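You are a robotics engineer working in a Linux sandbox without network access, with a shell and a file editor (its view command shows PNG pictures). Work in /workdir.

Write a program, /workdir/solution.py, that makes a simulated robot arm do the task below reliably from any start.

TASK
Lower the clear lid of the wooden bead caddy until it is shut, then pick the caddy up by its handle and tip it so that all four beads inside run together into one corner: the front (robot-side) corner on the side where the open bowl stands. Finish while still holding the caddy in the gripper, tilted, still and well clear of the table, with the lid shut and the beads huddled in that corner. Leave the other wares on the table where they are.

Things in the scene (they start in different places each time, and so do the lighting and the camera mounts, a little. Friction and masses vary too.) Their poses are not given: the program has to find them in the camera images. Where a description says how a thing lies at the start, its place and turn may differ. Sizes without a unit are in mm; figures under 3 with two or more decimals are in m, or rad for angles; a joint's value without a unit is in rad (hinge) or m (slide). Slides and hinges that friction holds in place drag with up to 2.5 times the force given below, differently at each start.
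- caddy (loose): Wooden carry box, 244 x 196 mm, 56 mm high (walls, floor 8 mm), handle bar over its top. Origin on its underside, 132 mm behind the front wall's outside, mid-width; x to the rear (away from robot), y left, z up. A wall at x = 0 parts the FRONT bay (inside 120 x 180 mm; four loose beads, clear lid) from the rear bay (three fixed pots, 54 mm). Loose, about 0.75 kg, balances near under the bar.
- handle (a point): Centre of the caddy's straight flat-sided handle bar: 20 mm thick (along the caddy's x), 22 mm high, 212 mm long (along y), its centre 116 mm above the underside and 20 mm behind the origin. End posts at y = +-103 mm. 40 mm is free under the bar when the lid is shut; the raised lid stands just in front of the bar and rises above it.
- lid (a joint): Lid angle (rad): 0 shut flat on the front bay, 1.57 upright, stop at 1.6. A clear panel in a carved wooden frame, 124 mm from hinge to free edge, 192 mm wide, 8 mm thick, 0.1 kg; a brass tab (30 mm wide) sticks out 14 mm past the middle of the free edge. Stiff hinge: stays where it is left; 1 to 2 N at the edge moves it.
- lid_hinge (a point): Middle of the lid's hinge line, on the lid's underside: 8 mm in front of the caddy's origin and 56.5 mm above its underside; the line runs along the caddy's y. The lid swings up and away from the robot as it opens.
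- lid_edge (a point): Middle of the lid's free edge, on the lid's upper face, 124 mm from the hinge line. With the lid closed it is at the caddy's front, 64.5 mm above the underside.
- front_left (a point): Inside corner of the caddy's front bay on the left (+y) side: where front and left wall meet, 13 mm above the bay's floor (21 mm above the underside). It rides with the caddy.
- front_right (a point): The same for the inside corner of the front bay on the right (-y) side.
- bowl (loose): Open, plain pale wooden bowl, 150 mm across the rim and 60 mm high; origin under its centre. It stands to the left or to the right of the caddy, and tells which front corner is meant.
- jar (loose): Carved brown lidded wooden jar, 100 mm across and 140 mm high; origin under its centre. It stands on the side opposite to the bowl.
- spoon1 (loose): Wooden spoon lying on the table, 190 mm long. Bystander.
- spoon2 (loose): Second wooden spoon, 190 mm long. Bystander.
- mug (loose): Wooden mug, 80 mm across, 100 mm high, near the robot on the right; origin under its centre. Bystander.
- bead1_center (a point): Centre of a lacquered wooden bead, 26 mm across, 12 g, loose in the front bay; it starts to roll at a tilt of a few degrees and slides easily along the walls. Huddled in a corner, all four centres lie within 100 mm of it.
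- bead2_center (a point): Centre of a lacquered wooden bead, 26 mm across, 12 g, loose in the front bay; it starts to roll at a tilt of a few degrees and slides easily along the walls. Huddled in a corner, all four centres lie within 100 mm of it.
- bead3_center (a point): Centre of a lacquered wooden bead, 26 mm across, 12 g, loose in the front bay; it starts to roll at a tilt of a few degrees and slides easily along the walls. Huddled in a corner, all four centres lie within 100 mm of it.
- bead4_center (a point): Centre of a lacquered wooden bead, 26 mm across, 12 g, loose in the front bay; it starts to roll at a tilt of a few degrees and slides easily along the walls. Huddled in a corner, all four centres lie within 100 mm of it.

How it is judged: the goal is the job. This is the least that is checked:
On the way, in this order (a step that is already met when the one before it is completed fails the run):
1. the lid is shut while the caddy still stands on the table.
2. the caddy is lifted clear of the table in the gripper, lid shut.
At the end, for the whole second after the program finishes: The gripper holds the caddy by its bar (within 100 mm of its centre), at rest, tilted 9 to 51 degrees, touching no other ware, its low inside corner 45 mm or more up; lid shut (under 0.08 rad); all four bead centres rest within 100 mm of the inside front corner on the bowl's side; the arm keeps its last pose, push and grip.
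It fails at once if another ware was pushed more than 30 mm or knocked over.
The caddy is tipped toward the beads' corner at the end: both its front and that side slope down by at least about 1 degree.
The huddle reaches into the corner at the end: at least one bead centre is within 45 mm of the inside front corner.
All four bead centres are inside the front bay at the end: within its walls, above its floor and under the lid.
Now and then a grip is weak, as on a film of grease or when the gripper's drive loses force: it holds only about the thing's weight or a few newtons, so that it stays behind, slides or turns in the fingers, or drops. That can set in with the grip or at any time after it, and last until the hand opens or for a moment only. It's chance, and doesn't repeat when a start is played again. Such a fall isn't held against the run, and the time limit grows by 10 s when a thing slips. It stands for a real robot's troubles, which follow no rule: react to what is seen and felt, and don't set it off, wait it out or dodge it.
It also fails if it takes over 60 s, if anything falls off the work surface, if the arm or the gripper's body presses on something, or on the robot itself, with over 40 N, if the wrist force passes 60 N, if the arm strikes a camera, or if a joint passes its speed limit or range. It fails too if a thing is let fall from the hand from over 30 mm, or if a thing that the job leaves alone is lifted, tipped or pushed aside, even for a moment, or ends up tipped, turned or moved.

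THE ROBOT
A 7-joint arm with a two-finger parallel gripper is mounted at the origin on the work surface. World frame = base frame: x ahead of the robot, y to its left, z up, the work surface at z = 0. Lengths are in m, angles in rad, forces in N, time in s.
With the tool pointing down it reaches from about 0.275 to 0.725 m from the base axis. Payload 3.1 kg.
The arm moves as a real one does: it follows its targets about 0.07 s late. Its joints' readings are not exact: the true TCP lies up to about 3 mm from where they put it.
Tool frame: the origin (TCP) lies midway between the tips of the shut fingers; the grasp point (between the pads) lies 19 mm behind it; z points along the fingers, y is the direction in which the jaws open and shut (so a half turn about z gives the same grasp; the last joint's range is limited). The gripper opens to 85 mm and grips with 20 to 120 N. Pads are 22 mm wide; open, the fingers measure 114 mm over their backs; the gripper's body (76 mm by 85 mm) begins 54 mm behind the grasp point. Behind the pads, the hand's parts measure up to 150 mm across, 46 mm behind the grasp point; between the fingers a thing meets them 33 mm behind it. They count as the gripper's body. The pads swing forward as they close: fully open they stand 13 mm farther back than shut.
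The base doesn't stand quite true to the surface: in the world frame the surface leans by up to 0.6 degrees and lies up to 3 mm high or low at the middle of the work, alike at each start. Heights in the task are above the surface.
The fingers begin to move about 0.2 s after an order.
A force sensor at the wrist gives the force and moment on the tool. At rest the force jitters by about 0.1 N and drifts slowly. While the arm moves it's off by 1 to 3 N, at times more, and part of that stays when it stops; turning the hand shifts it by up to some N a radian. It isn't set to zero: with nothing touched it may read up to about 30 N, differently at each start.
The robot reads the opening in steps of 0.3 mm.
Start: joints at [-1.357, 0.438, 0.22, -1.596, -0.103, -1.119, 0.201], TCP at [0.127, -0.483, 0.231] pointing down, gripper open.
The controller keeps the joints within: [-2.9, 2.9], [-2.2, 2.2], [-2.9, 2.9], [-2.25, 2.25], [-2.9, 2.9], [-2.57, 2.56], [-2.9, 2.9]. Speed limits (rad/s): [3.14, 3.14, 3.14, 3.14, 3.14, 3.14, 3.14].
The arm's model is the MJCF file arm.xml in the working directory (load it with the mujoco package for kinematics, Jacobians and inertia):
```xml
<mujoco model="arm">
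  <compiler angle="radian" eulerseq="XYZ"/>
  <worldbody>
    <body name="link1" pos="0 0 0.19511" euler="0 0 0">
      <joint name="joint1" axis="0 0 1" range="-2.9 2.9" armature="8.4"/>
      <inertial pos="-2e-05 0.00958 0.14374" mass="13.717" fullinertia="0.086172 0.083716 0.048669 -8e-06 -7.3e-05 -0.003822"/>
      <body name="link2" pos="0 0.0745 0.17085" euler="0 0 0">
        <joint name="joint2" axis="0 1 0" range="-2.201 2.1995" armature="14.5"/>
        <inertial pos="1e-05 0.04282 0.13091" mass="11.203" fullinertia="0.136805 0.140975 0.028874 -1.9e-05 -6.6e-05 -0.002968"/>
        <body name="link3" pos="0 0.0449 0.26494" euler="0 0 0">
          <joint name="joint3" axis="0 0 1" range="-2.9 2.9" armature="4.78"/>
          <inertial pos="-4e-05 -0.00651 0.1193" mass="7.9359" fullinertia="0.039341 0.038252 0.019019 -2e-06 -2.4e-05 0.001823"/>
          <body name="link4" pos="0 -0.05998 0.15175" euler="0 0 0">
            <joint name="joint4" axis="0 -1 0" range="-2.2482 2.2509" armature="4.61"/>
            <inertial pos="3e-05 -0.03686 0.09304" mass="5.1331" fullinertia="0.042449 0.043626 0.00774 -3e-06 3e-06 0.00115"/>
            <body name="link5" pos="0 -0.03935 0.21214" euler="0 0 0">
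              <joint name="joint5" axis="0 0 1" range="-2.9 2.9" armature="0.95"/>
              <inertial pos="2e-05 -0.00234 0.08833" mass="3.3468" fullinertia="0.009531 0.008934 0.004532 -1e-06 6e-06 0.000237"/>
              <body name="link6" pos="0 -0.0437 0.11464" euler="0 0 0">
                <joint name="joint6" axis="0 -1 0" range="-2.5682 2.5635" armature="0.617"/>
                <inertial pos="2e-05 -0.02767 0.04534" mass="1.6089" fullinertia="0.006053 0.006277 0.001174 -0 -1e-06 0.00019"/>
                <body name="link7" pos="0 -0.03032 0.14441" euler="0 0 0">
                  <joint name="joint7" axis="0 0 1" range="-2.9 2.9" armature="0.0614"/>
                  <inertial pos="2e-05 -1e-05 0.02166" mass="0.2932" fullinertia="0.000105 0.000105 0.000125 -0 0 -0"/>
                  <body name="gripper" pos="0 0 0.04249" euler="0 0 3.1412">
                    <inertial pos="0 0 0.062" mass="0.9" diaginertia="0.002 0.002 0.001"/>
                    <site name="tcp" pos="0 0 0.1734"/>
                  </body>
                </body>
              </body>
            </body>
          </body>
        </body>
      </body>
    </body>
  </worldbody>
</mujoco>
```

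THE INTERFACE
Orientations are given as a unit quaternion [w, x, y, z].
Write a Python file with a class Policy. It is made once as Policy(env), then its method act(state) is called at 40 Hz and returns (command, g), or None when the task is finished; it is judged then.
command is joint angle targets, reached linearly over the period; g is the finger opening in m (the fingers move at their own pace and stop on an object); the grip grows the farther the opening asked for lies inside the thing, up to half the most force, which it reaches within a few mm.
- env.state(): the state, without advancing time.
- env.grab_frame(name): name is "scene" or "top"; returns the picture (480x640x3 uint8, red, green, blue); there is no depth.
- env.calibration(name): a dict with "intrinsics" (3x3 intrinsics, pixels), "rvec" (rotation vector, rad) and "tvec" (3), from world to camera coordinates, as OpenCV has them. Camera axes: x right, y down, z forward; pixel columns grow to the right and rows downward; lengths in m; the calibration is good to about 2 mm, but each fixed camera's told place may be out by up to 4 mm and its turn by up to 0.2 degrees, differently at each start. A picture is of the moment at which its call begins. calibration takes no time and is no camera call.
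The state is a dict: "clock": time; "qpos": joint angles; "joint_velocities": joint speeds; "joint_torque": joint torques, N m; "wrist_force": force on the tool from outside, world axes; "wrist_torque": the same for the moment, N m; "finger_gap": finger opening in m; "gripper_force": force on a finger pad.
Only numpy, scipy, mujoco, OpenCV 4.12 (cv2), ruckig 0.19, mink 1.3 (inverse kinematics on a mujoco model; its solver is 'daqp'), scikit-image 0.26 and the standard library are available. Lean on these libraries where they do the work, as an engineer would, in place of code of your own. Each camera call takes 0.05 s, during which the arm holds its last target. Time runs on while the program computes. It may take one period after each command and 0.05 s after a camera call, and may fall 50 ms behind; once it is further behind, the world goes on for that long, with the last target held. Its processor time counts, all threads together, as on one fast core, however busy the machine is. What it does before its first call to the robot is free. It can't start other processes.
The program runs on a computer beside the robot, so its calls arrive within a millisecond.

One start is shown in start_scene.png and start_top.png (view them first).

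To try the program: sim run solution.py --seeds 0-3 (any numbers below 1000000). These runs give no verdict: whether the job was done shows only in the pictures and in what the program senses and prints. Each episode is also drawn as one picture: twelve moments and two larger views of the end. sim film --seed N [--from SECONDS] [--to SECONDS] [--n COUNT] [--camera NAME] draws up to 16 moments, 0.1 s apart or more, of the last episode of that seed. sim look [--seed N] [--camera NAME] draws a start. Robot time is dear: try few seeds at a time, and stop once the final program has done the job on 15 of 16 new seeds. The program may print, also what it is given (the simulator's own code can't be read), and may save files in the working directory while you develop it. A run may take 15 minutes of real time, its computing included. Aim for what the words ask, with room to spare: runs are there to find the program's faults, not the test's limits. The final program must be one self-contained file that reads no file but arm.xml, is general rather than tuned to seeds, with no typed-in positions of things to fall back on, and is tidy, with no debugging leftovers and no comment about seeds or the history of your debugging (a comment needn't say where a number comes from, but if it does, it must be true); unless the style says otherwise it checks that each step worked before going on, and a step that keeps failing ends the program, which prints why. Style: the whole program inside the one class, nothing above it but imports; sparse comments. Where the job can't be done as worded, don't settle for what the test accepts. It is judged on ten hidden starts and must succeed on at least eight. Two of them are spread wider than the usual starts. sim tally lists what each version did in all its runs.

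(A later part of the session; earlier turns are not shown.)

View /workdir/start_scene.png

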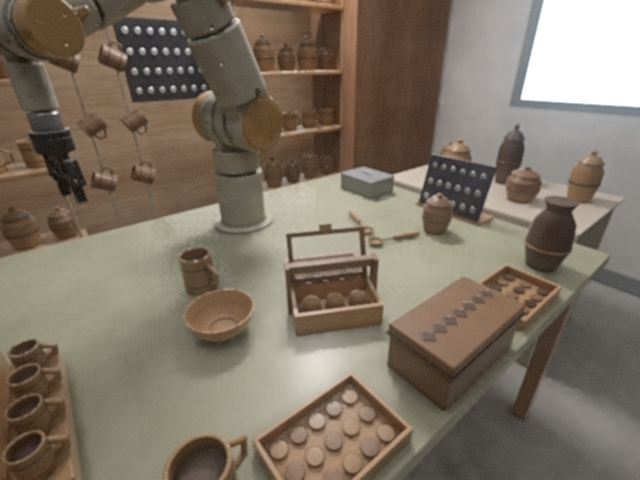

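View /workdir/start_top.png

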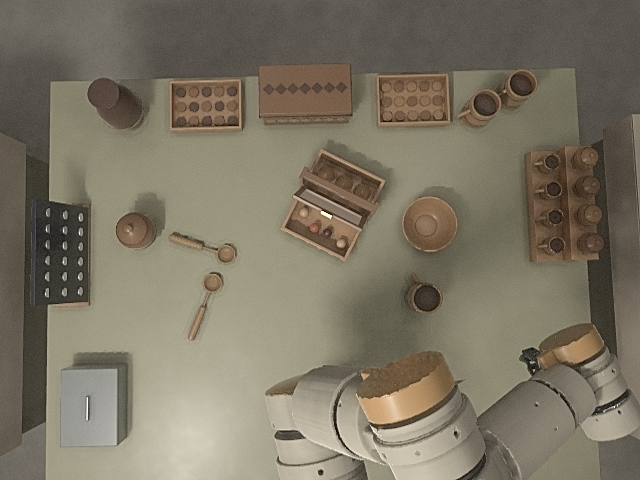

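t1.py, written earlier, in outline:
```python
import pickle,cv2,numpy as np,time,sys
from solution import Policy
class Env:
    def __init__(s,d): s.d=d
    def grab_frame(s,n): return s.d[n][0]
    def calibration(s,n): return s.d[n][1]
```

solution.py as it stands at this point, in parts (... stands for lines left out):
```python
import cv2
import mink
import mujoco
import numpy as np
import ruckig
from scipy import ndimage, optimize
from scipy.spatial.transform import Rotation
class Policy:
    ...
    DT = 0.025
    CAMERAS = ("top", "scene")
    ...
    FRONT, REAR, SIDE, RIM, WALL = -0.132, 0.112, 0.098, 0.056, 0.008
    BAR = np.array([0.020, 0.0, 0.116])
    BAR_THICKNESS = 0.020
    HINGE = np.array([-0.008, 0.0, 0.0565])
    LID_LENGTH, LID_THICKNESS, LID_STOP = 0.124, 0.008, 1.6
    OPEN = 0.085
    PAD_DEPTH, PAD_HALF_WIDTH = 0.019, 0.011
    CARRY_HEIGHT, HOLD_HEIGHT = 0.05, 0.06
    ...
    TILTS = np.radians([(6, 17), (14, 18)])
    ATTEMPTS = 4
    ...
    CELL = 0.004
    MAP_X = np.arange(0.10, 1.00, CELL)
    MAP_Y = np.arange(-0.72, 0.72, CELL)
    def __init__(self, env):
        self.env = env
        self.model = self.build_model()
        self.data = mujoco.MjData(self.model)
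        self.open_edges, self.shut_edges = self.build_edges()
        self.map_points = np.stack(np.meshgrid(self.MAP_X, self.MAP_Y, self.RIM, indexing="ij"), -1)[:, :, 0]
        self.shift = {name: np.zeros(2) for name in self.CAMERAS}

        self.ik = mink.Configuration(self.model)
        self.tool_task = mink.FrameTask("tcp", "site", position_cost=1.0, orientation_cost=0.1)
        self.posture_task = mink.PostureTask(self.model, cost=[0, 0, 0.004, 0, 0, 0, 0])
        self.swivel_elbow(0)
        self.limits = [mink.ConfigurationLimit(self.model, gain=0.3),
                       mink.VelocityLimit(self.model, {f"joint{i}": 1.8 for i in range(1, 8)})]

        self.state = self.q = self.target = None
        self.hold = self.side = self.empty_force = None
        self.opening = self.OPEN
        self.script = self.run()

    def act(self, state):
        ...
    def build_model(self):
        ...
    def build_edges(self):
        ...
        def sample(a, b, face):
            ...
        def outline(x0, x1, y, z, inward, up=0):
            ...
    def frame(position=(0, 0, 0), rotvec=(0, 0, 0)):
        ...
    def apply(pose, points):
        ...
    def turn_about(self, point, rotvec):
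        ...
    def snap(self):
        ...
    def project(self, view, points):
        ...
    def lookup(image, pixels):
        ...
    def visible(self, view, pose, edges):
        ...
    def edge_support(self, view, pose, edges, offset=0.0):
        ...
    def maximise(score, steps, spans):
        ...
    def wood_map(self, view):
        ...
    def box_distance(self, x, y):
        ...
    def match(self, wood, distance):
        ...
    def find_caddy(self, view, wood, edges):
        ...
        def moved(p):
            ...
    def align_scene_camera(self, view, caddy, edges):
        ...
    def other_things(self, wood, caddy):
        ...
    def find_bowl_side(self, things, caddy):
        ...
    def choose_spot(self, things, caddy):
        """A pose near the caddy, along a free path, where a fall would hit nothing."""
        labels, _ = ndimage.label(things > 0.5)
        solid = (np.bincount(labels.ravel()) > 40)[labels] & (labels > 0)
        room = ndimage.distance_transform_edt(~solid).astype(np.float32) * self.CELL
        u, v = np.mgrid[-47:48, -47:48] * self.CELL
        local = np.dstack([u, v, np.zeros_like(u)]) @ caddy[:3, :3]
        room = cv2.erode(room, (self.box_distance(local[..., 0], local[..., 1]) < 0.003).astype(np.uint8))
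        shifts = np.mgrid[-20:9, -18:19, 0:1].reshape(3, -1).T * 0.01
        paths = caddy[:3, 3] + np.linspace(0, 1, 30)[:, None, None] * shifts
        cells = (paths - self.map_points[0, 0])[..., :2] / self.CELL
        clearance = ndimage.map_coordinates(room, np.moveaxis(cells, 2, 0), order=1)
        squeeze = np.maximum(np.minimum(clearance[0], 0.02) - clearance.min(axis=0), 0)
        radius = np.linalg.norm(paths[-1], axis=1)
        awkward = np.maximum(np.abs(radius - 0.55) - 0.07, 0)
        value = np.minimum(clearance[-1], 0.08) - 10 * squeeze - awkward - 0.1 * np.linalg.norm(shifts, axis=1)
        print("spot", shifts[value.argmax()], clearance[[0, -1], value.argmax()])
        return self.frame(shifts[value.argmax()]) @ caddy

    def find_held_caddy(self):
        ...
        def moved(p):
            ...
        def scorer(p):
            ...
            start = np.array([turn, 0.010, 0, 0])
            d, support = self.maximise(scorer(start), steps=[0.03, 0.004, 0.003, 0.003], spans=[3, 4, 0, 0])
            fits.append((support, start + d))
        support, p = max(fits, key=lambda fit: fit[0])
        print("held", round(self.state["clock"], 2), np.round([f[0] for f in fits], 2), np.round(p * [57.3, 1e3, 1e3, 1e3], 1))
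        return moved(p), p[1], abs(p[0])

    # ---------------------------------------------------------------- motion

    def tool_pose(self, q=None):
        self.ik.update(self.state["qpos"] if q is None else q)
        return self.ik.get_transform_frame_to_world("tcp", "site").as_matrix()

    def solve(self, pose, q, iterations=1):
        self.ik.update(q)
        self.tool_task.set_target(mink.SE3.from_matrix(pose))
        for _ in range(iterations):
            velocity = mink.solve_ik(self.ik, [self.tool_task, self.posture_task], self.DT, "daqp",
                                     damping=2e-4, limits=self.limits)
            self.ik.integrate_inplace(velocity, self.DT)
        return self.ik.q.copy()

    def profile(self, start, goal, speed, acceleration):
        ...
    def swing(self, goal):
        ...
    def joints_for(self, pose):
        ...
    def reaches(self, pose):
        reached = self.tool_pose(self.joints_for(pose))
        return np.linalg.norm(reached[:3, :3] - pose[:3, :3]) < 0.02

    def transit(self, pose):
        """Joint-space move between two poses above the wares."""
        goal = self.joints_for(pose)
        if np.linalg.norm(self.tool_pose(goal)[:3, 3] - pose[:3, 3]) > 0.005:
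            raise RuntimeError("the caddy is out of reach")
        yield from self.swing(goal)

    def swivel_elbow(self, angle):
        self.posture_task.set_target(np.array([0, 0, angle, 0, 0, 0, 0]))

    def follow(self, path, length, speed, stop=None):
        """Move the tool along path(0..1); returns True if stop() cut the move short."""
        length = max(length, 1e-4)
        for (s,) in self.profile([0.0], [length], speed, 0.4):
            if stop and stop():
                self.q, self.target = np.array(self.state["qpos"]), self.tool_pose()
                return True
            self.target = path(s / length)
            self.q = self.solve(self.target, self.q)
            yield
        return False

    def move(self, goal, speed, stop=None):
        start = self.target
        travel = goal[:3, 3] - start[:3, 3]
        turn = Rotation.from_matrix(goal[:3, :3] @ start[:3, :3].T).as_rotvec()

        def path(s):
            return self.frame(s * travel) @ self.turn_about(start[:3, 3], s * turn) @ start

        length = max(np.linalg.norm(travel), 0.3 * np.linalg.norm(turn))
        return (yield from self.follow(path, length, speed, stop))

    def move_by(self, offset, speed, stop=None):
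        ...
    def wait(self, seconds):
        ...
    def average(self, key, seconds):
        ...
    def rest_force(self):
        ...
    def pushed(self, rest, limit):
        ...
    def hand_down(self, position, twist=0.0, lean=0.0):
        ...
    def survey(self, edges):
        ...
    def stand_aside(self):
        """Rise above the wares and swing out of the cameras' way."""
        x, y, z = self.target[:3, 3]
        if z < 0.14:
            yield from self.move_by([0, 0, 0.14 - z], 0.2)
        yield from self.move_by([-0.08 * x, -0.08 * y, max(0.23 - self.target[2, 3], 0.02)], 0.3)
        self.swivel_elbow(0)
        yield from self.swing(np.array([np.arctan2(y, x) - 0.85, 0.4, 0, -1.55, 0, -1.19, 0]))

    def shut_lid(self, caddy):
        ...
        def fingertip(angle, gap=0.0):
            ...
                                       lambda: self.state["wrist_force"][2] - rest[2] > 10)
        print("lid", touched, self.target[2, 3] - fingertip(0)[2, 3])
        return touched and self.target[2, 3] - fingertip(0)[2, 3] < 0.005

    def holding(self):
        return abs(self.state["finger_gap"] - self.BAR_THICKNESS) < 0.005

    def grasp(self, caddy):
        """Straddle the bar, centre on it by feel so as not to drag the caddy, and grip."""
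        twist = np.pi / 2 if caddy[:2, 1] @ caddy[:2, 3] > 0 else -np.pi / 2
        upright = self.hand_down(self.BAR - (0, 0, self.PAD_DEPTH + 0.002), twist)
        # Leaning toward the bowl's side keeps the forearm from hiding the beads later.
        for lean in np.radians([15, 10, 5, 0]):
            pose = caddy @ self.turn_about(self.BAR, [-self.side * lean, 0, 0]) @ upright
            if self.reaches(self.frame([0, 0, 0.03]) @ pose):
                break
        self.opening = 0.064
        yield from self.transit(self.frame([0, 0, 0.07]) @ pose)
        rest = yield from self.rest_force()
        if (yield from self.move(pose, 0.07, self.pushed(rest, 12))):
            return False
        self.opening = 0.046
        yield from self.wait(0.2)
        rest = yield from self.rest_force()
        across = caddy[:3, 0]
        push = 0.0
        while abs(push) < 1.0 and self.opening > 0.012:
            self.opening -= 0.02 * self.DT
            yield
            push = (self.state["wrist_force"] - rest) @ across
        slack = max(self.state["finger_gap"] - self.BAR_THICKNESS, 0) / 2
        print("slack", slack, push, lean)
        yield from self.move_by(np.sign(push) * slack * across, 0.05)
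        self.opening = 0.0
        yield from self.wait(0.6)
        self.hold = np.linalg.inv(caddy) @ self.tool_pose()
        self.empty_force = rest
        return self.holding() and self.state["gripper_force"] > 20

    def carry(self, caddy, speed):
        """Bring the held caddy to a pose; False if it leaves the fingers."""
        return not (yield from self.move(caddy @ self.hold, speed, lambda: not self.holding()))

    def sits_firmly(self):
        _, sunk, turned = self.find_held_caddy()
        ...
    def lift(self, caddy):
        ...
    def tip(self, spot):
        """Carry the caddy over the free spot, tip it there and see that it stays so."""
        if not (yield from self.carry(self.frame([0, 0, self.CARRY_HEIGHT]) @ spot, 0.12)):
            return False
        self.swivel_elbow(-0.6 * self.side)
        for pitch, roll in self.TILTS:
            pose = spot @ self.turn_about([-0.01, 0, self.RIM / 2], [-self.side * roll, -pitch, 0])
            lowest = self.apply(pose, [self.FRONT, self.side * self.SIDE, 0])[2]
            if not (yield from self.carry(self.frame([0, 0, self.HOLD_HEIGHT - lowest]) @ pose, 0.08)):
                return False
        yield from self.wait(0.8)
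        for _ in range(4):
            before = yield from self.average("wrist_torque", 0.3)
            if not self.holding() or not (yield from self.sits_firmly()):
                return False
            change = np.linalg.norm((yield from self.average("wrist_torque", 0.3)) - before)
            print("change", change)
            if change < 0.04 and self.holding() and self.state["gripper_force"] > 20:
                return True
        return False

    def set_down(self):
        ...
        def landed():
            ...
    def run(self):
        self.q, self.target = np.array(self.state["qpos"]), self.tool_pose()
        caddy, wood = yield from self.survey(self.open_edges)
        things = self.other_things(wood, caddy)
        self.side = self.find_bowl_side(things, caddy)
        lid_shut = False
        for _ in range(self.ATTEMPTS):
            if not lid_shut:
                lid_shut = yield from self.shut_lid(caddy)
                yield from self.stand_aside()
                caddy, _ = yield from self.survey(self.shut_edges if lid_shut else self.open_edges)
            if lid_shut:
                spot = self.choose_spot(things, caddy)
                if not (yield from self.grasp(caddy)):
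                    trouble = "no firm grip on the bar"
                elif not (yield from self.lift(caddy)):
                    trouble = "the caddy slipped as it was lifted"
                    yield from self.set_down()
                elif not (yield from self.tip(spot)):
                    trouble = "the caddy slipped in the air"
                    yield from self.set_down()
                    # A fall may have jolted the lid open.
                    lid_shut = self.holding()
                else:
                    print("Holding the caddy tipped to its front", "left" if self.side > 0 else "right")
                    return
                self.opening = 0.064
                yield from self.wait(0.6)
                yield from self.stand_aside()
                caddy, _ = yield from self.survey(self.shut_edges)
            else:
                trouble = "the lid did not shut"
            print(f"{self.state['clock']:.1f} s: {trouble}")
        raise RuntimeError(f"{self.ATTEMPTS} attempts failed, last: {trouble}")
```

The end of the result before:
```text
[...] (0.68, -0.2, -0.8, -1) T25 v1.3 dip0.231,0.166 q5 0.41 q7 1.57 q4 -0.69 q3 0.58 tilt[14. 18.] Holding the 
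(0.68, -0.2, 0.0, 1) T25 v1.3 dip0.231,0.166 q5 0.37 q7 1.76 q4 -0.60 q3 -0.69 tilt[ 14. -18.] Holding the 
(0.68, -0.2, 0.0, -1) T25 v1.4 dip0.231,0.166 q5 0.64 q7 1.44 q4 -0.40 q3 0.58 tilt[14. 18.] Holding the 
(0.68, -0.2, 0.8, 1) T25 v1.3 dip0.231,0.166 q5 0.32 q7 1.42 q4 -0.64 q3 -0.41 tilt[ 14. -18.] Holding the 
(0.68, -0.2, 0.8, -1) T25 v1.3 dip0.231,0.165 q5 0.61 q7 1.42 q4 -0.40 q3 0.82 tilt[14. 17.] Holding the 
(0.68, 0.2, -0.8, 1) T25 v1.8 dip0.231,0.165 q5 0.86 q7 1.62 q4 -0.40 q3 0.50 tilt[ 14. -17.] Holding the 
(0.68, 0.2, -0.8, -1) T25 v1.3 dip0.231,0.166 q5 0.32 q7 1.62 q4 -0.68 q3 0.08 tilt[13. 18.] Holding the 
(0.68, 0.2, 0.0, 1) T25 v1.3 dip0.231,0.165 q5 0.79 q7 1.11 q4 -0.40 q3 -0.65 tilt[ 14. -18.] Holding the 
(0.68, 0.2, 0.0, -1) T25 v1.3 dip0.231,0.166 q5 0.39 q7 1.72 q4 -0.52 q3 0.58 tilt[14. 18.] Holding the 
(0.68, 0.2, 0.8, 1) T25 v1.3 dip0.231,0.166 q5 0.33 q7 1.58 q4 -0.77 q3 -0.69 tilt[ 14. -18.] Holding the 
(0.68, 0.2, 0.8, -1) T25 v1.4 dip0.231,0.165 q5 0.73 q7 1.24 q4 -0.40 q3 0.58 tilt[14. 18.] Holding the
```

```bash
cd /workdir; python - <<'E'
s=open('solution.py').read()
def rep(a,b):
    global s
    assert a in s,a; s=s.replace(a,b)
rep('''        awkward = np.maximum(np.abs(radius - 0.55) - 0.07, 0)
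''','''        wrist = np.linalg.norm(paths[-1] + caddy[:3, :3] @ (-0.08, 0.24 * self.side, 0), axis=1)
        awkward = np.maximum(np.abs(radius - 0.55) - 0.07, 0) + 0.5 * np.maximum(wrist - 0.66, 0)
''')
rep('''    def swivel_elbow(self, angle):
        self.posture_task.set_target(np.array([0, 0, angle, 0, 0, 0, 0]))

''','')
rep("        self.swivel_elbow(0)\n        self.limits","        self.elbow = 0.0\n        self.limits")
rep("        self.swivel_elbow(0)\n","        self.elbow = 0.0\n")
rep("        self.tool_task.set_target(mink.SE3.from_matrix(pose))\n","        self.tool_task.set_target(mink.SE3.from_matrix(pose))\n        self.posture_task.set_target(np.array([0, 0, self.elbow, 0, 0, 0, 0]))\n")
rep("def follow(self, path, length, speed, stop=None):","def follow(self, path, length, speed, stop=None, swivel=0.0):")
rep("        length = max(length, 1e-4)\n","        length, elbow = max(length, 1e-4), self.elbow\n")
rep("            self.target = path(s / length)\n","            self.target, self.elbow = path(s / length), elbow + swivel * s / length\n")
rep("def move(self, goal, speed, stop=None):","def move(self, goal, speed, stop=None, swivel=0.0):")
rep("self.follow(path, length, speed, stop))","self.follow(path, length, speed, stop, swivel))")
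rep("def carry(self, caddy, speed):","def carry(self, caddy, speed, swivel=0.0):")
rep("speed, lambda: not self.holding()))\n\n    def sits","speed, lambda: not self.holding(), swivel))\n\n    def sits")
rep('''        self.swivel_elbow(-0.6 * self.side)
        for pitch, roll in self.TILTS:
            pose = spot @ self.turn_about([-0.01, 0, self.RIM / 2], [-self.side * roll, -pitch, 0])
            lowest = self.apply(pose, [self.FRONT, self.side * self.SIDE, 0])[2]
            if not (yield from self.carry(self.frame([0, 0, self.HOLD_HEIGHT - lowest]) @ pose, 0.08)):
''','''        for tilt, swivel in zip(self.TILTS, (0.45, 0.15)):
            if not (yield from self.carry(self.tipped(spot, *tilt), 0.07, -self.side * swivel)):
''')
rep('''    def grasp(self, caddy):''','''    def tipped(self, spot, pitch, roll):
        """The caddy's pose over the spot, tipped about its middle with its low corner well up."""
        pose = spot @ self.turn_about([-0.01, 0, self.RIM / 2], [-self.side * roll, -pitch, 0])
        lowest = self.apply(pose, [self.FRONT, self.side * self.SIDE, 0])[2]
        return self.frame([0, 0, self.HOLD_HEIGHT - lowest]) @ pose

    def grasp(self, caddy, spot):''')
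rep("self.grasp(caddy))","self.grasp(caddy, spot))")
rep('''        for lean in np.radians([15, 10, 5, 0]):
            pose = caddy @ self.turn_about(self.BAR, [-self.side * lean, 0, 0]) @ upright
            if self.reaches(self.frame([0, 0, 0.03]) @ pose):
                break
''','''        stations = [self.frame([0, 0, 0.04]) @ caddy] + [self.tipped(spot, *tilt) for tilt in self.TILTS]
        for lean in np.radians([15, 10, 5, 0, -5]):
            hold = self.turn_about(self.BAR, [-self.side * lean, 0, 0]) @ upright
            if all(self.reaches(station @ hold) for station in stations):
                break
        else:
            hold = upright
        pose = caddy @ hold
''')
rep('''        reached = self.tool_pose(self.joints_for(pose))
        return np.linalg.norm(reached[:3, :3] - pose[:3, :3]) < 0.02
''','''        """Whether the arm gets there with its elbow short of the stop."""
        return self.joints_for(pose)[3] < self.model.jnt_range[3, 1] - 0.1
''')
open('solution.py','w').write(s)
E
python dry.py | awk '{print}' | grep -E "q4 -0.[45]|v1.[4-9]|Giv"; cat solution.py wrap.txt > dev.py; sim run dev.py --seeds 2-5
```

```text
(0.62, -0.2, -0.8, 1) T25 v1.3 dip0.231,0.166 q5 0.41 q7 1.14 q4 -0.56 q3 -0.53 tilt[ 14. -18.] Holding the 
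(0.62, -0.2, 0.0, -1) T24 v1.3 dip0.231,0.166 q5 0.31 q7 1.31 q4 -0.59 q3 0.47 tilt[14. 18.] Holding the 
(0.62, -0.2, 0.8, -1) T26 v1.3 dip0.231,0.165 q5 0.32 q7 1.52 q4 -0.50 q3 0.51 tilt[14. 18.] Holding the 
(0.62, 0.2, -0.8, 1) T27 v1.3 dip0.231,0.165 q5 0.36 q7 1.74 q4 -0.54 q3 -0.51 tilt[ 14. -18.] Holding the 
(0.62, 0.2, 0.8, -1) T25 v1.3 dip0.231,0.166 q5 0.30 q7 1.17 q4 -0.48 q3 0.49 tilt[14. 18.] Holding the 
(0.68, -0.2, -0.8, 1) T25 v1.3 dip0.231,0.165 q5 0.37 q7 1.10 q4 -0.40 q3 -0.54 tilt[ 14. -18.] Holding the 
(0.68, -0.2, 0.0, -1) T25 v1.3 dip0.231,0.165 q5 0.39 q7 1.46 q4 -0.40 q3 0.47 tilt[14. 18.] Holding the 
(0.68, -0.2, 0.8, -1) T26 v1.3 dip0.231,0.165 q5 0.31 q7 1.42 q4 -0.46 q3 0.51 tilt[14. 18.] Holding the 
(0.68, 0.2, -0.8, 1) T27 v1.3 dip0.231,0.165 q5 0.32 q7 1.62 q4 -0.46 q3 -0.51 tilt[ 14. -18.] Holding the 
(0.68, 0.2, 0.0, 1) T25 v1.3 dip0.231,0.165 q5 0.39 q7 1.28 q4 -0.40 q3 -0.54 tilt[ 14. -18.] Holding the 
(0.68, 0.2, 0.0, -1) T25 v1.3 dip0.231,0.166 q5 0.46 q7 1.78 q4 -0.52 q3 0.48 tilt[14. 18.] Holding the 
(0.68, 0.2, 0.8, -1) T25 v1.3 dip0.231,0.165 q5 0.37 q7 1.23 q4 -0.40 q3 0.49 tilt[14. 18.] Holding the 
seed 2: ran (26.79 s, 1.07 s of it while the program computed)
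  peaks (forces smoothed over 0.04 s; joint_speed as a share of its limit): {'wrist_N': 17.48, 'joint_speed': 0.42}
  printed:
    caddy 0.7661761 0.5757581964234983 [ 0.61238526 -0.0526115 ] -0.3050445558544541
    bowl 0.929323 [ 0.532 -0.444  0.056]
    lid True -0.003625879796982645
    caddy 0.66373163 0.48088788781050085 [ 0.61095347 -0.05145934] -0.3101823970916585
    spot [-0.03  0.08  0.  ] [0.01990845 0.08304653]
    slack 0.005291500000000001 -1.915788873454164 0.2617993877991494
    weight 7.248660569094211
    held 19.52 [0.43 0.42 0.4 ] [-1.6 -0.1  1.7  1.8]
    held 24.73 [0.46 0.45 0.43] [-0.5  5.3  1.6  0.4]
    change 0.0053427948895203945
    Holding the caddy tipped to its front right
    log 34682
seed 3: ran (27.29 s, 1.27 s of it while the program computed)
  peaks (forces smoothed over 0.04 s; joint_speed as a share of its limit): {'wrist_N': 13.56, 'joint_speed': 0.42}
  printed:
    caddy 0.75498104 0.5711993917933532 [ 0.59028627 -0.0908276 ] 0.17455229626758417
    bowl 0.9425793 [0.56  0.42  0.056]
    lid True -0.00308392926265999
    caddy 0.68588686 0.5240922578214163 [ 0.59147089 -0.09108099] 0.1750812933847599
    spot [-0.02  0.11  0.  ] [0.05420534 0.08011626]
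    slack 0.002079000000000001 -1.2684753500275843 0.2617993877991494
    weight 7.291832205846
    held 19.8 [0.45 0.46 0.45] [ 0.  -0.  -0.   0.2]
    held 25.25 [0.5  0.44 0.44] [-0.1  2.5 -0.5  0.1]
    change 0.004245066346918204
    Holding the caddy tipped to its front left
    log 10819
seed 4: ran (26.16 s, 0.98 s of it while the program computed)
  peaks (forces smoothed over 0.04 s; joint_speed as a share of its limit): {'wrist_N': 17.26, 'joint_speed': 0.42}
  printed:
    caddy 0.78828996 0.482921964450727 [ 0.6157466  -0.06677625] -0.25006517683091667
    bowl 0.9498025 [0.636 0.284 0.056]
    lid True -0.003567769206285182
    caddy 0.6572558 0.42591311499246803 [ 0.61556653 -0.0676395 ] -0.25087582786317775
    spot [-0.05  0.    0.  ] [0.03643347 0.08643348]
    slack 0.0047775000000000005 1.0205929950039139 0.2617993877991494
    weight 7.717567120251829
    held 19.37 [0.38 0.4  0.4 ] [-0.2  0.9 -0.2  0.5]
    held 24.26 [0.46 0.46 0.26] [-0.6  1.8  1.4  1.6]
    change 0.001402637898694897
    Holding the caddy tipped to its front left
    log 75631
seed 5: ran (26.72 s, 0.95 s of it while the program computed)
  peaks (forces smoothed over 0.04 s; joint_speed as a share of its limit): {'wrist_N': 17.07, 'joint_speed': 0.42}
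  printed:
    caddy 0.806618 0.660911571050845 [0.57089658 0.12356462] -0.16554868740581385
    bowl 0.9529604 [ 0.412 -0.328  0.056]
    lid True -0.004460700773876031
    caddy 0.6675953 0.6025713726654692 [0.57140996 0.1247599 ] -0.17485422991297278
    spot [ 0.   -0.04  0.  ] [0.05274291 0.08323658]
    slack 0.00285 1.014374588225337 0.2617993877991494
    weight 8.01999913292951
    held 20.02 [0.36 0.35 0.35] [-1.6  2.5  0.1  0.7]
    held 24.78 [0.45 0.45 0.45] [-0.9  2.   2.7  1.3]
    change 0.009495467595547777
    Holding the caddy tipped to its front right
    log 27134
seed 2 drawn, picture: /workdir/pics/film_9_2.png
seed 3 drawn, picture: /workdir/pics/film_9_3.png
seed 4 drawn, picture: /workdir/pics/film_9_4.png
seed 5 drawn, picture: /workdir/pics/film_9_5.png
4 run
```

```bash
cd /workdir; cat > t4.py <<'E'
import pickle,cv2,numpy as np,sys
from solution import Policy
from t1 import Env
P=Policy(None);cols=[]
for tag in sys.argv[1:]:
    L,S=pickle.load(open(f'data/r{tag}.pkl','rb'));d=S[-1];P.env=Env(d);P.state=d['st'];V=P.snap();o=[]
    for n,h in(('top',60),('scene',80)):
        c=P.project(V[n],d['target'][:3,3]-[0.03,0,.07]).astype(int)
        o.append(cv2.resize(d[n][0][c[1]-h:c[1]+h,c[0]-h:c[0]+h,::-1],(480,480),interpolation=cv2.INTER_CUBIC))
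    cols.append(np.vstack(o))
cv2.imwrite('m.png',np.hstack(cols))
E
python t4.py 34682 10819 75631 27134
```

View /workdir/m.png

View /workdir/pics/film_9_2.png

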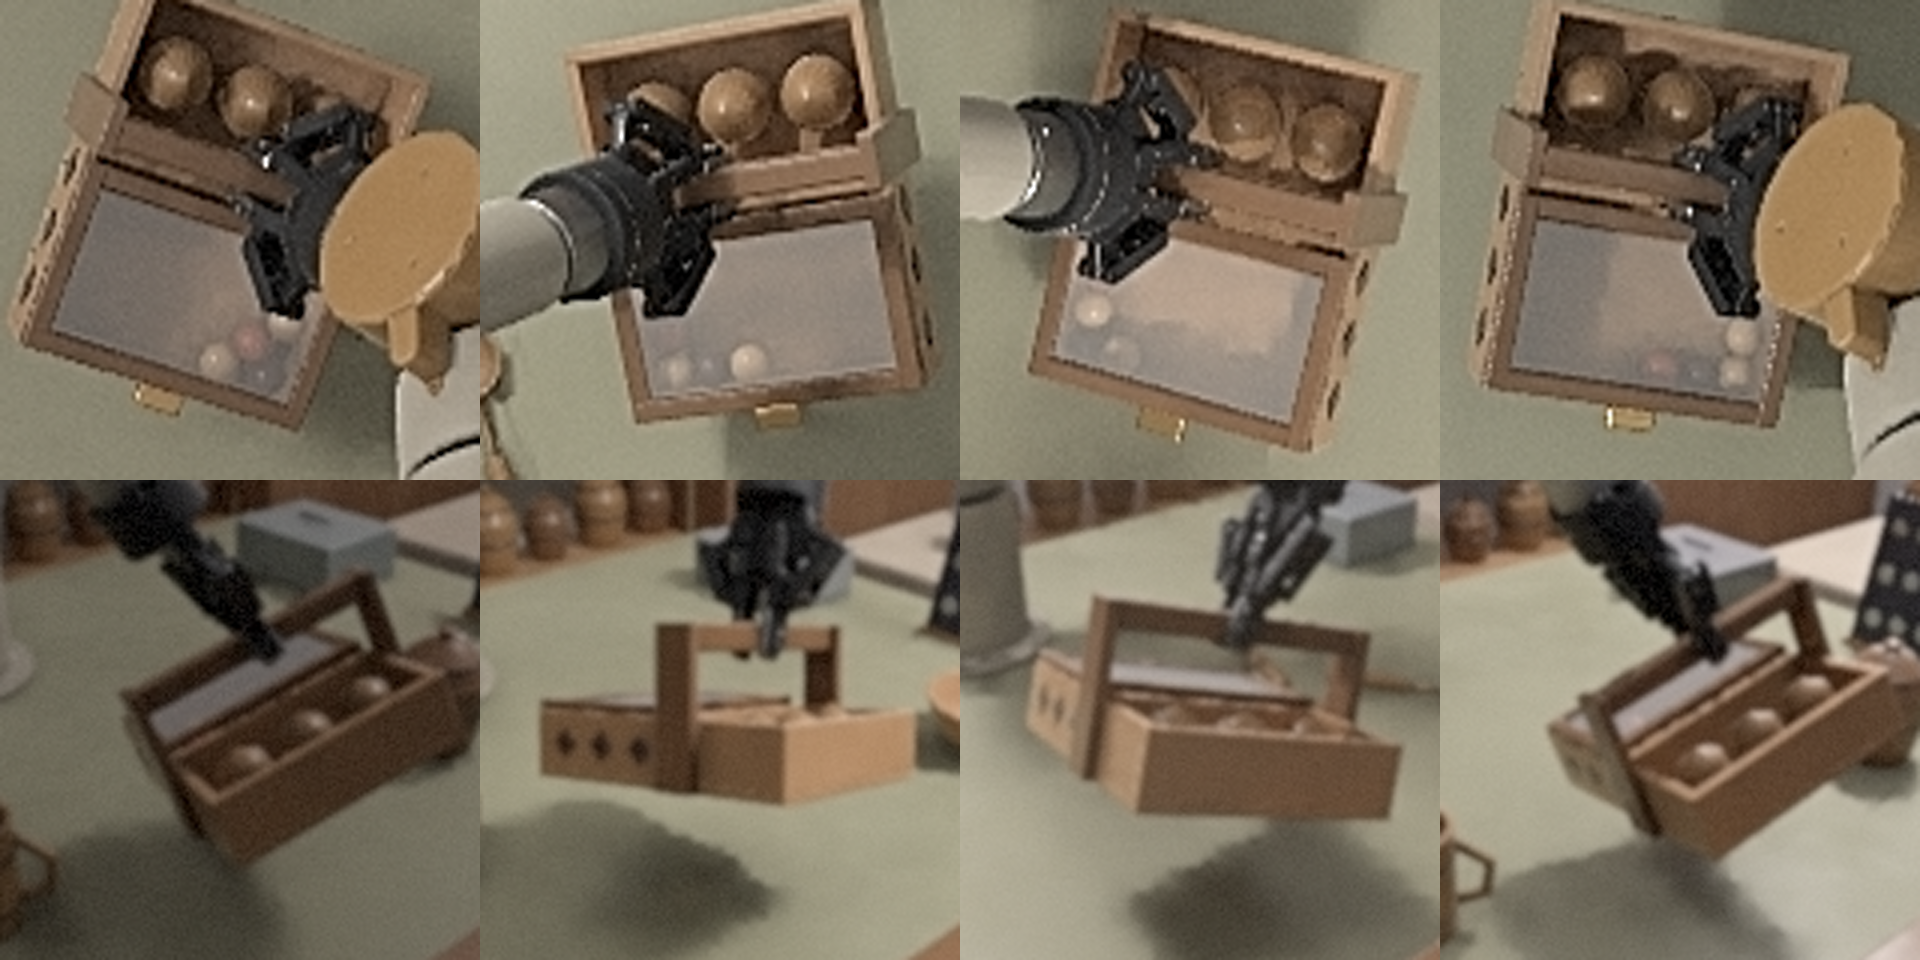

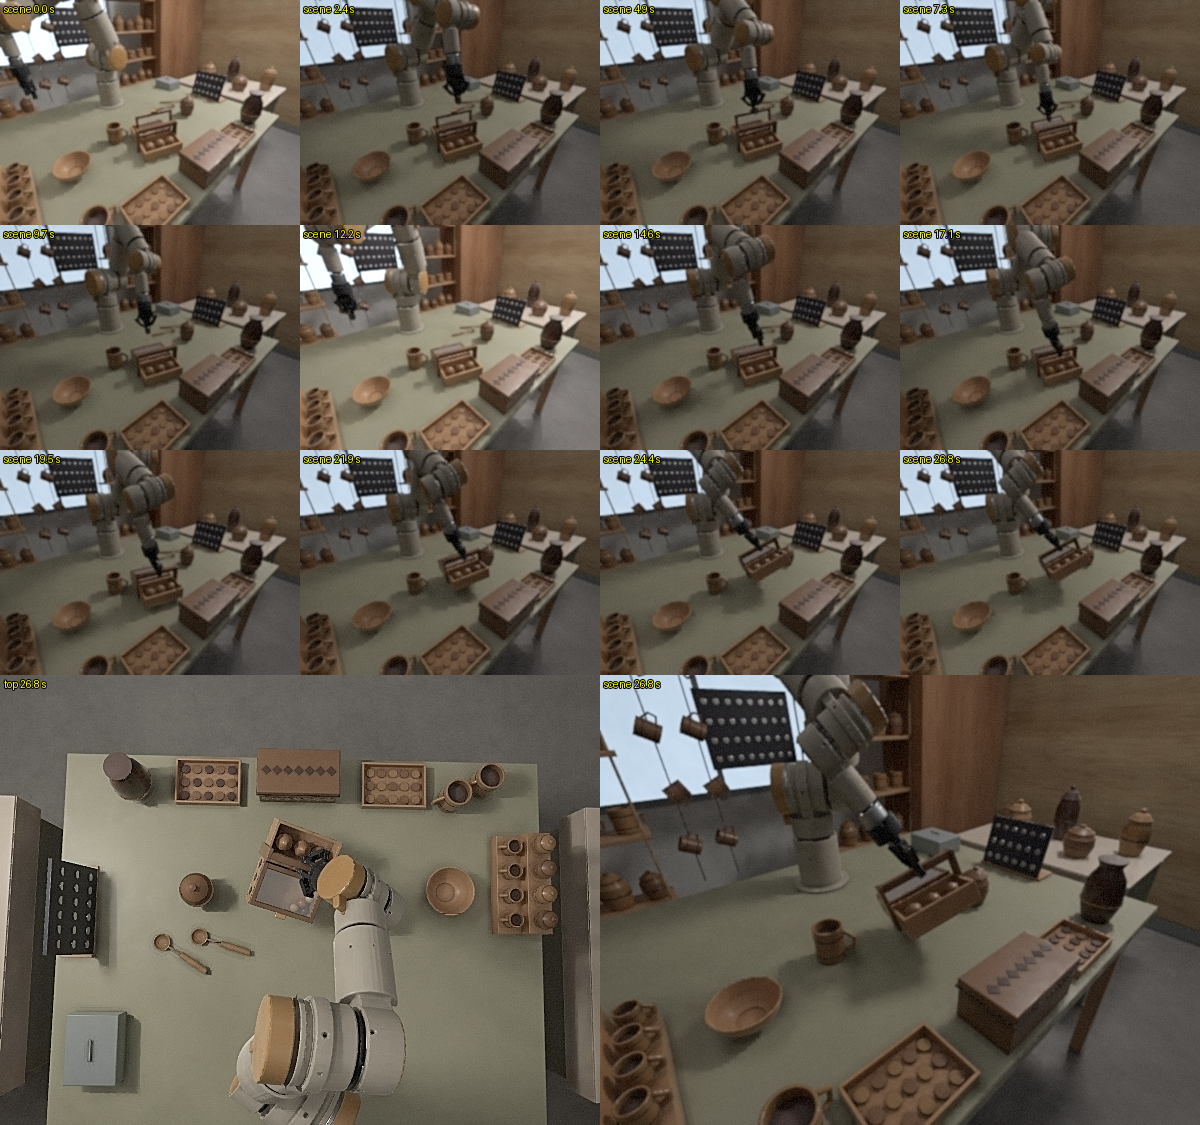

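```bash
cd /workdir; python - <<'E'
s=open('solution.py').read()
s=s.replace('''    # ---------------------------------------------------------------- motion''','''    def stray_bead(self, view, caddy):
        """Whether a round, bead-sized spot shows through the lid away from the low corner."""
        centres = np.mgrid[-0.111:-0.016:0.003, -0.077:0.078:0.003, 0.021:0.022].reshape(3, -1).T
        centres = centres[np.linalg.norm(centres[:, :2] - (-0.124, 0.09 * self.side), axis=1) > 0.09]
        eye = self.apply(np.linalg.inv(caddy), view["eye"])
        on_lid = centres + (eye - centres) * (0.0645 - 0.021) / (eye[2] - 0.021)
        in_window = (np.abs(on_lid[:, 0] + 0.07) < 0.04) & (np.abs(on_lid[:, 1]) < 0.074)
        centres = self.visible(view, caddy, np.stack([on_lid, centres], axis=1)[in_window])[:, 1]
        if not len(centres):
            return False
        angles = np.linspace(0, 2 * np.pi, 12, endpoint=False)
        spokes = np.column_stack([np.cos(angles), np.sin(angles), 0 * angles])
        cues = cv2.GaussianBlur(np.dstack([view["log"][..., 1], 2 * view["red"]]), (0, 0), 0.7)
        inner, outer = (self.lookup(cues, self.project(view, self.apply(caddy, centres[:, None] + r * spokes)))
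                        for r in (0.006, 0.018))
        contrast = np.sort(np.dstack([inner - outer, outer[..., 0] - inner[..., 0]]), axis=1)[:, 1]
        print("stray", len(centres), contrast.max(axis=0).round(3))
        return contrast.max() > 0.06

    # ---------------------------------------------------------------- motion''')
open('solution.py','w').write(s)
E
cat > t5.py <<'E'
import pickle,numpy as np
from solution import Policy
from t1 import Env
np.set_printoptions(precision=2,suppress=True,linewidth=220)
for tag,side in(('34682',-1),('10819',1),('75631',1),('27134',-1)):
    L,S=pickle.load(open(f'data/r{tag}.pkl','rb'));P=Policy(None);P.side=side
    d=S[1];P.env=Env(d);P.state=d['st'];g=P.survey(P.shut_edges)
    try:
        while 1: next(g)
    except StopIteration as e: c,th=e.value
    P.stray_bead(P.snap()['top'],c)
    P.hold=np.linalg.inv(P.frame([0,0,.025])@c)@S[2]['target']
    d=S[-1];P.env=Env(d);P.state=d['st'];h=P.find_held_caddy()[0];P.stray_bead(P.snap()['top'],h)
    i=[k for k,(s,o) in enumerate(L) if o and .012<o[1]<.0459];i=list(range(i[0],i[-1]+12));f0=L[i[0]][0];i=i[-45::2]
    print(np.array([[L[k][0]['finger_gap']*1e3,(L[k][0]['wrist_force']-f0['wrist_force'])@c[:3,0],(L[k][0]['wrist_torque']-f0['wrist_torque'])@c[:3,1],L[k][0]['gripper_force']] for k in i]).T)
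E
python t5.py
```

```text
caddy 0.66373163 0.48088788781050085 [ 0.61 -0.05] -0.3101823970916585
stray 983 [0.13 0.12 0.09]
held 24.73 [0.46 0.45 0.43] [-0.5  5.3  1.6  0.4]
stray 631 [ 0.  0. -0.]
[[39.58 38.55 37.52 36.49 35.72 34.7  33.67 32.64 31.61 30.58 29.55 28.53 27.5  26.73 26.47 26.47 26.47 26.47 26.47 26.47 26.47 26.47 20.56]
 [ 0.1   0.05  0.15  0.09 -0.16  0.03  0.11  0.04 -0.08 -1.79 -2.04 -1.44 -1.69 -1.54  0.87  0.15 -0.49 -0.5  -0.16 -0.05  0.04 -0.03  3.27]
 [-0.   -0.01 -0.   -0.    0.01 -0.01 -0.01 -0.    0.    0.28  0.45  0.34  0.39  0.36 -0.07 -0.01  0.03  0.04  0.01 -0.   -0.    0.01 -0.63]
 [ 0.    0.    0.    0.    0.    0.    0.    0.    0.    0.61  1.14  0.94  1.    0.93  0.    0.    0.    0.    0.    0.    0.    0.    1.79]]
caddy 0.68588686 0.5240922578214163 [ 0.59 -0.09] 0.1750812933847599
stray 964 [0.15 0.08 0.06]
held 25.25 [0.5  0.44 0.44] [-0.1  2.5 -0.5  0.1]
stray 629 [0.02 0.01 0.01]
[[35.72 34.7  33.67 32.64 31.61 30.58 29.55 28.53 27.5  26.73 25.7  24.67 23.64 22.62 21.59 20.56 20.05 20.05 20.05 20.05 20.05 20.05 19.02]
 [-0.07  0.13 -0.   -0.21 -0.06 -0.04 -0.16 -0.17 -0.1  -0.04 -0.04 -0.06 -2.28 -1.   -0.52 -0.52  0.85  0.83  0.8   0.52  0.34  0.49  0.79]
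 [ 0.   -0.01  0.    0.01  0.    0.    0.    0.01  0.    0.   -0.    0.04  0.35  0.19  0.13  0.12 -0.09 -0.13 -0.09 -0.    0.01  0.    0.07]
 [ 0.    0.    0.    0.    0.    0.    0.    0.    0.    0.    0.    0.17  0.65  0.36  0.33  0.3   1.47  1.84  1.62  1.63  1.66  1.67 59.43]]
caddy 0.6572558 0.42591311499246803 [ 0.62 -0.07] -0.25087582786317775
stray 990 [0.15 0.1  0.05]
held 24.26 [0.46 0.46 0.26] [-0.6  1.8  1.4  1.6]
stray 693 [0.01 0.   0.  ]
[[39.06 38.04 37.01 35.98 35.21 34.18 33.15 32.12 31.1  30.07 29.04 28.01 27.24 26.21 25.44 25.44 25.44 25.44 25.44 25.44 25.44 25.44 19.79]
 [ 0.08  0.17  0.22  0.03  0.19  0.11 -0.05  0.07  0.11  0.06  1.94  1.69  1.98  1.55 -0.48  0.04  0.92  0.08  0.81  0.46  0.32  0.36 -5.2 ]
 [-0.01  0.   -0.   -0.01 -0.   -0.   -0.   -0.01 -0.   -0.   -0.27 -0.29 -0.33 -0.24  0.04 -0.   -0.04  0.1  -0.02  0.01 -0.   -0.01 -0.17]
 [ 0.    0.    0.    0.    0.    0.    0.    0.    0.    0.    0.62  0.8   0.92  0.7   0.    0.    0.    0.2   0.    0.    0.    0.   13.42]]
caddy 0.6675953 0.6025713726654692 [0.57 0.12] -0.17485422991297278
stray 957 [0.09 0.11 0.07]
held 24.78 [0.45 0.45 0.45] [-0.9  2.   2.7  1.3]
stray 681 [ 0.01  0.01 -0.  ]
[[35.98 35.21 34.18 33.15 32.12 31.1  30.07 29.04 28.01 26.99 26.21 25.19 24.16 23.13 22.1  21.59 21.59 21.59 21.59 21.59 21.59 21.59 19.02]
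 [-0.3   0.13 -0.1  -0.15 -0.14  0.01 -0.03 -0.05 -0.1   0.02 -0.07  1.72  0.92  0.46 -0.57 -3.04 -1.07 -1.74 -1.11 -0.13  0.1   0.02  2.8 ]
 [ 0.02 -0.01 -0.   -0.    0.   -0.   -0.    0.   -0.   -0.01 -0.   -0.28 -0.2  -0.14  0.03  0.38  0.22  0.3   0.17  0.01 -0.   -0.   -0.18]
 [ 0.    0.    0.    0.    0.    0.    0.    0.    0.    0.    0.    0.73  0.62  0.52  0.    0.61  0.64  0.71  0.38  0.    0.    0.   59.56]]
```

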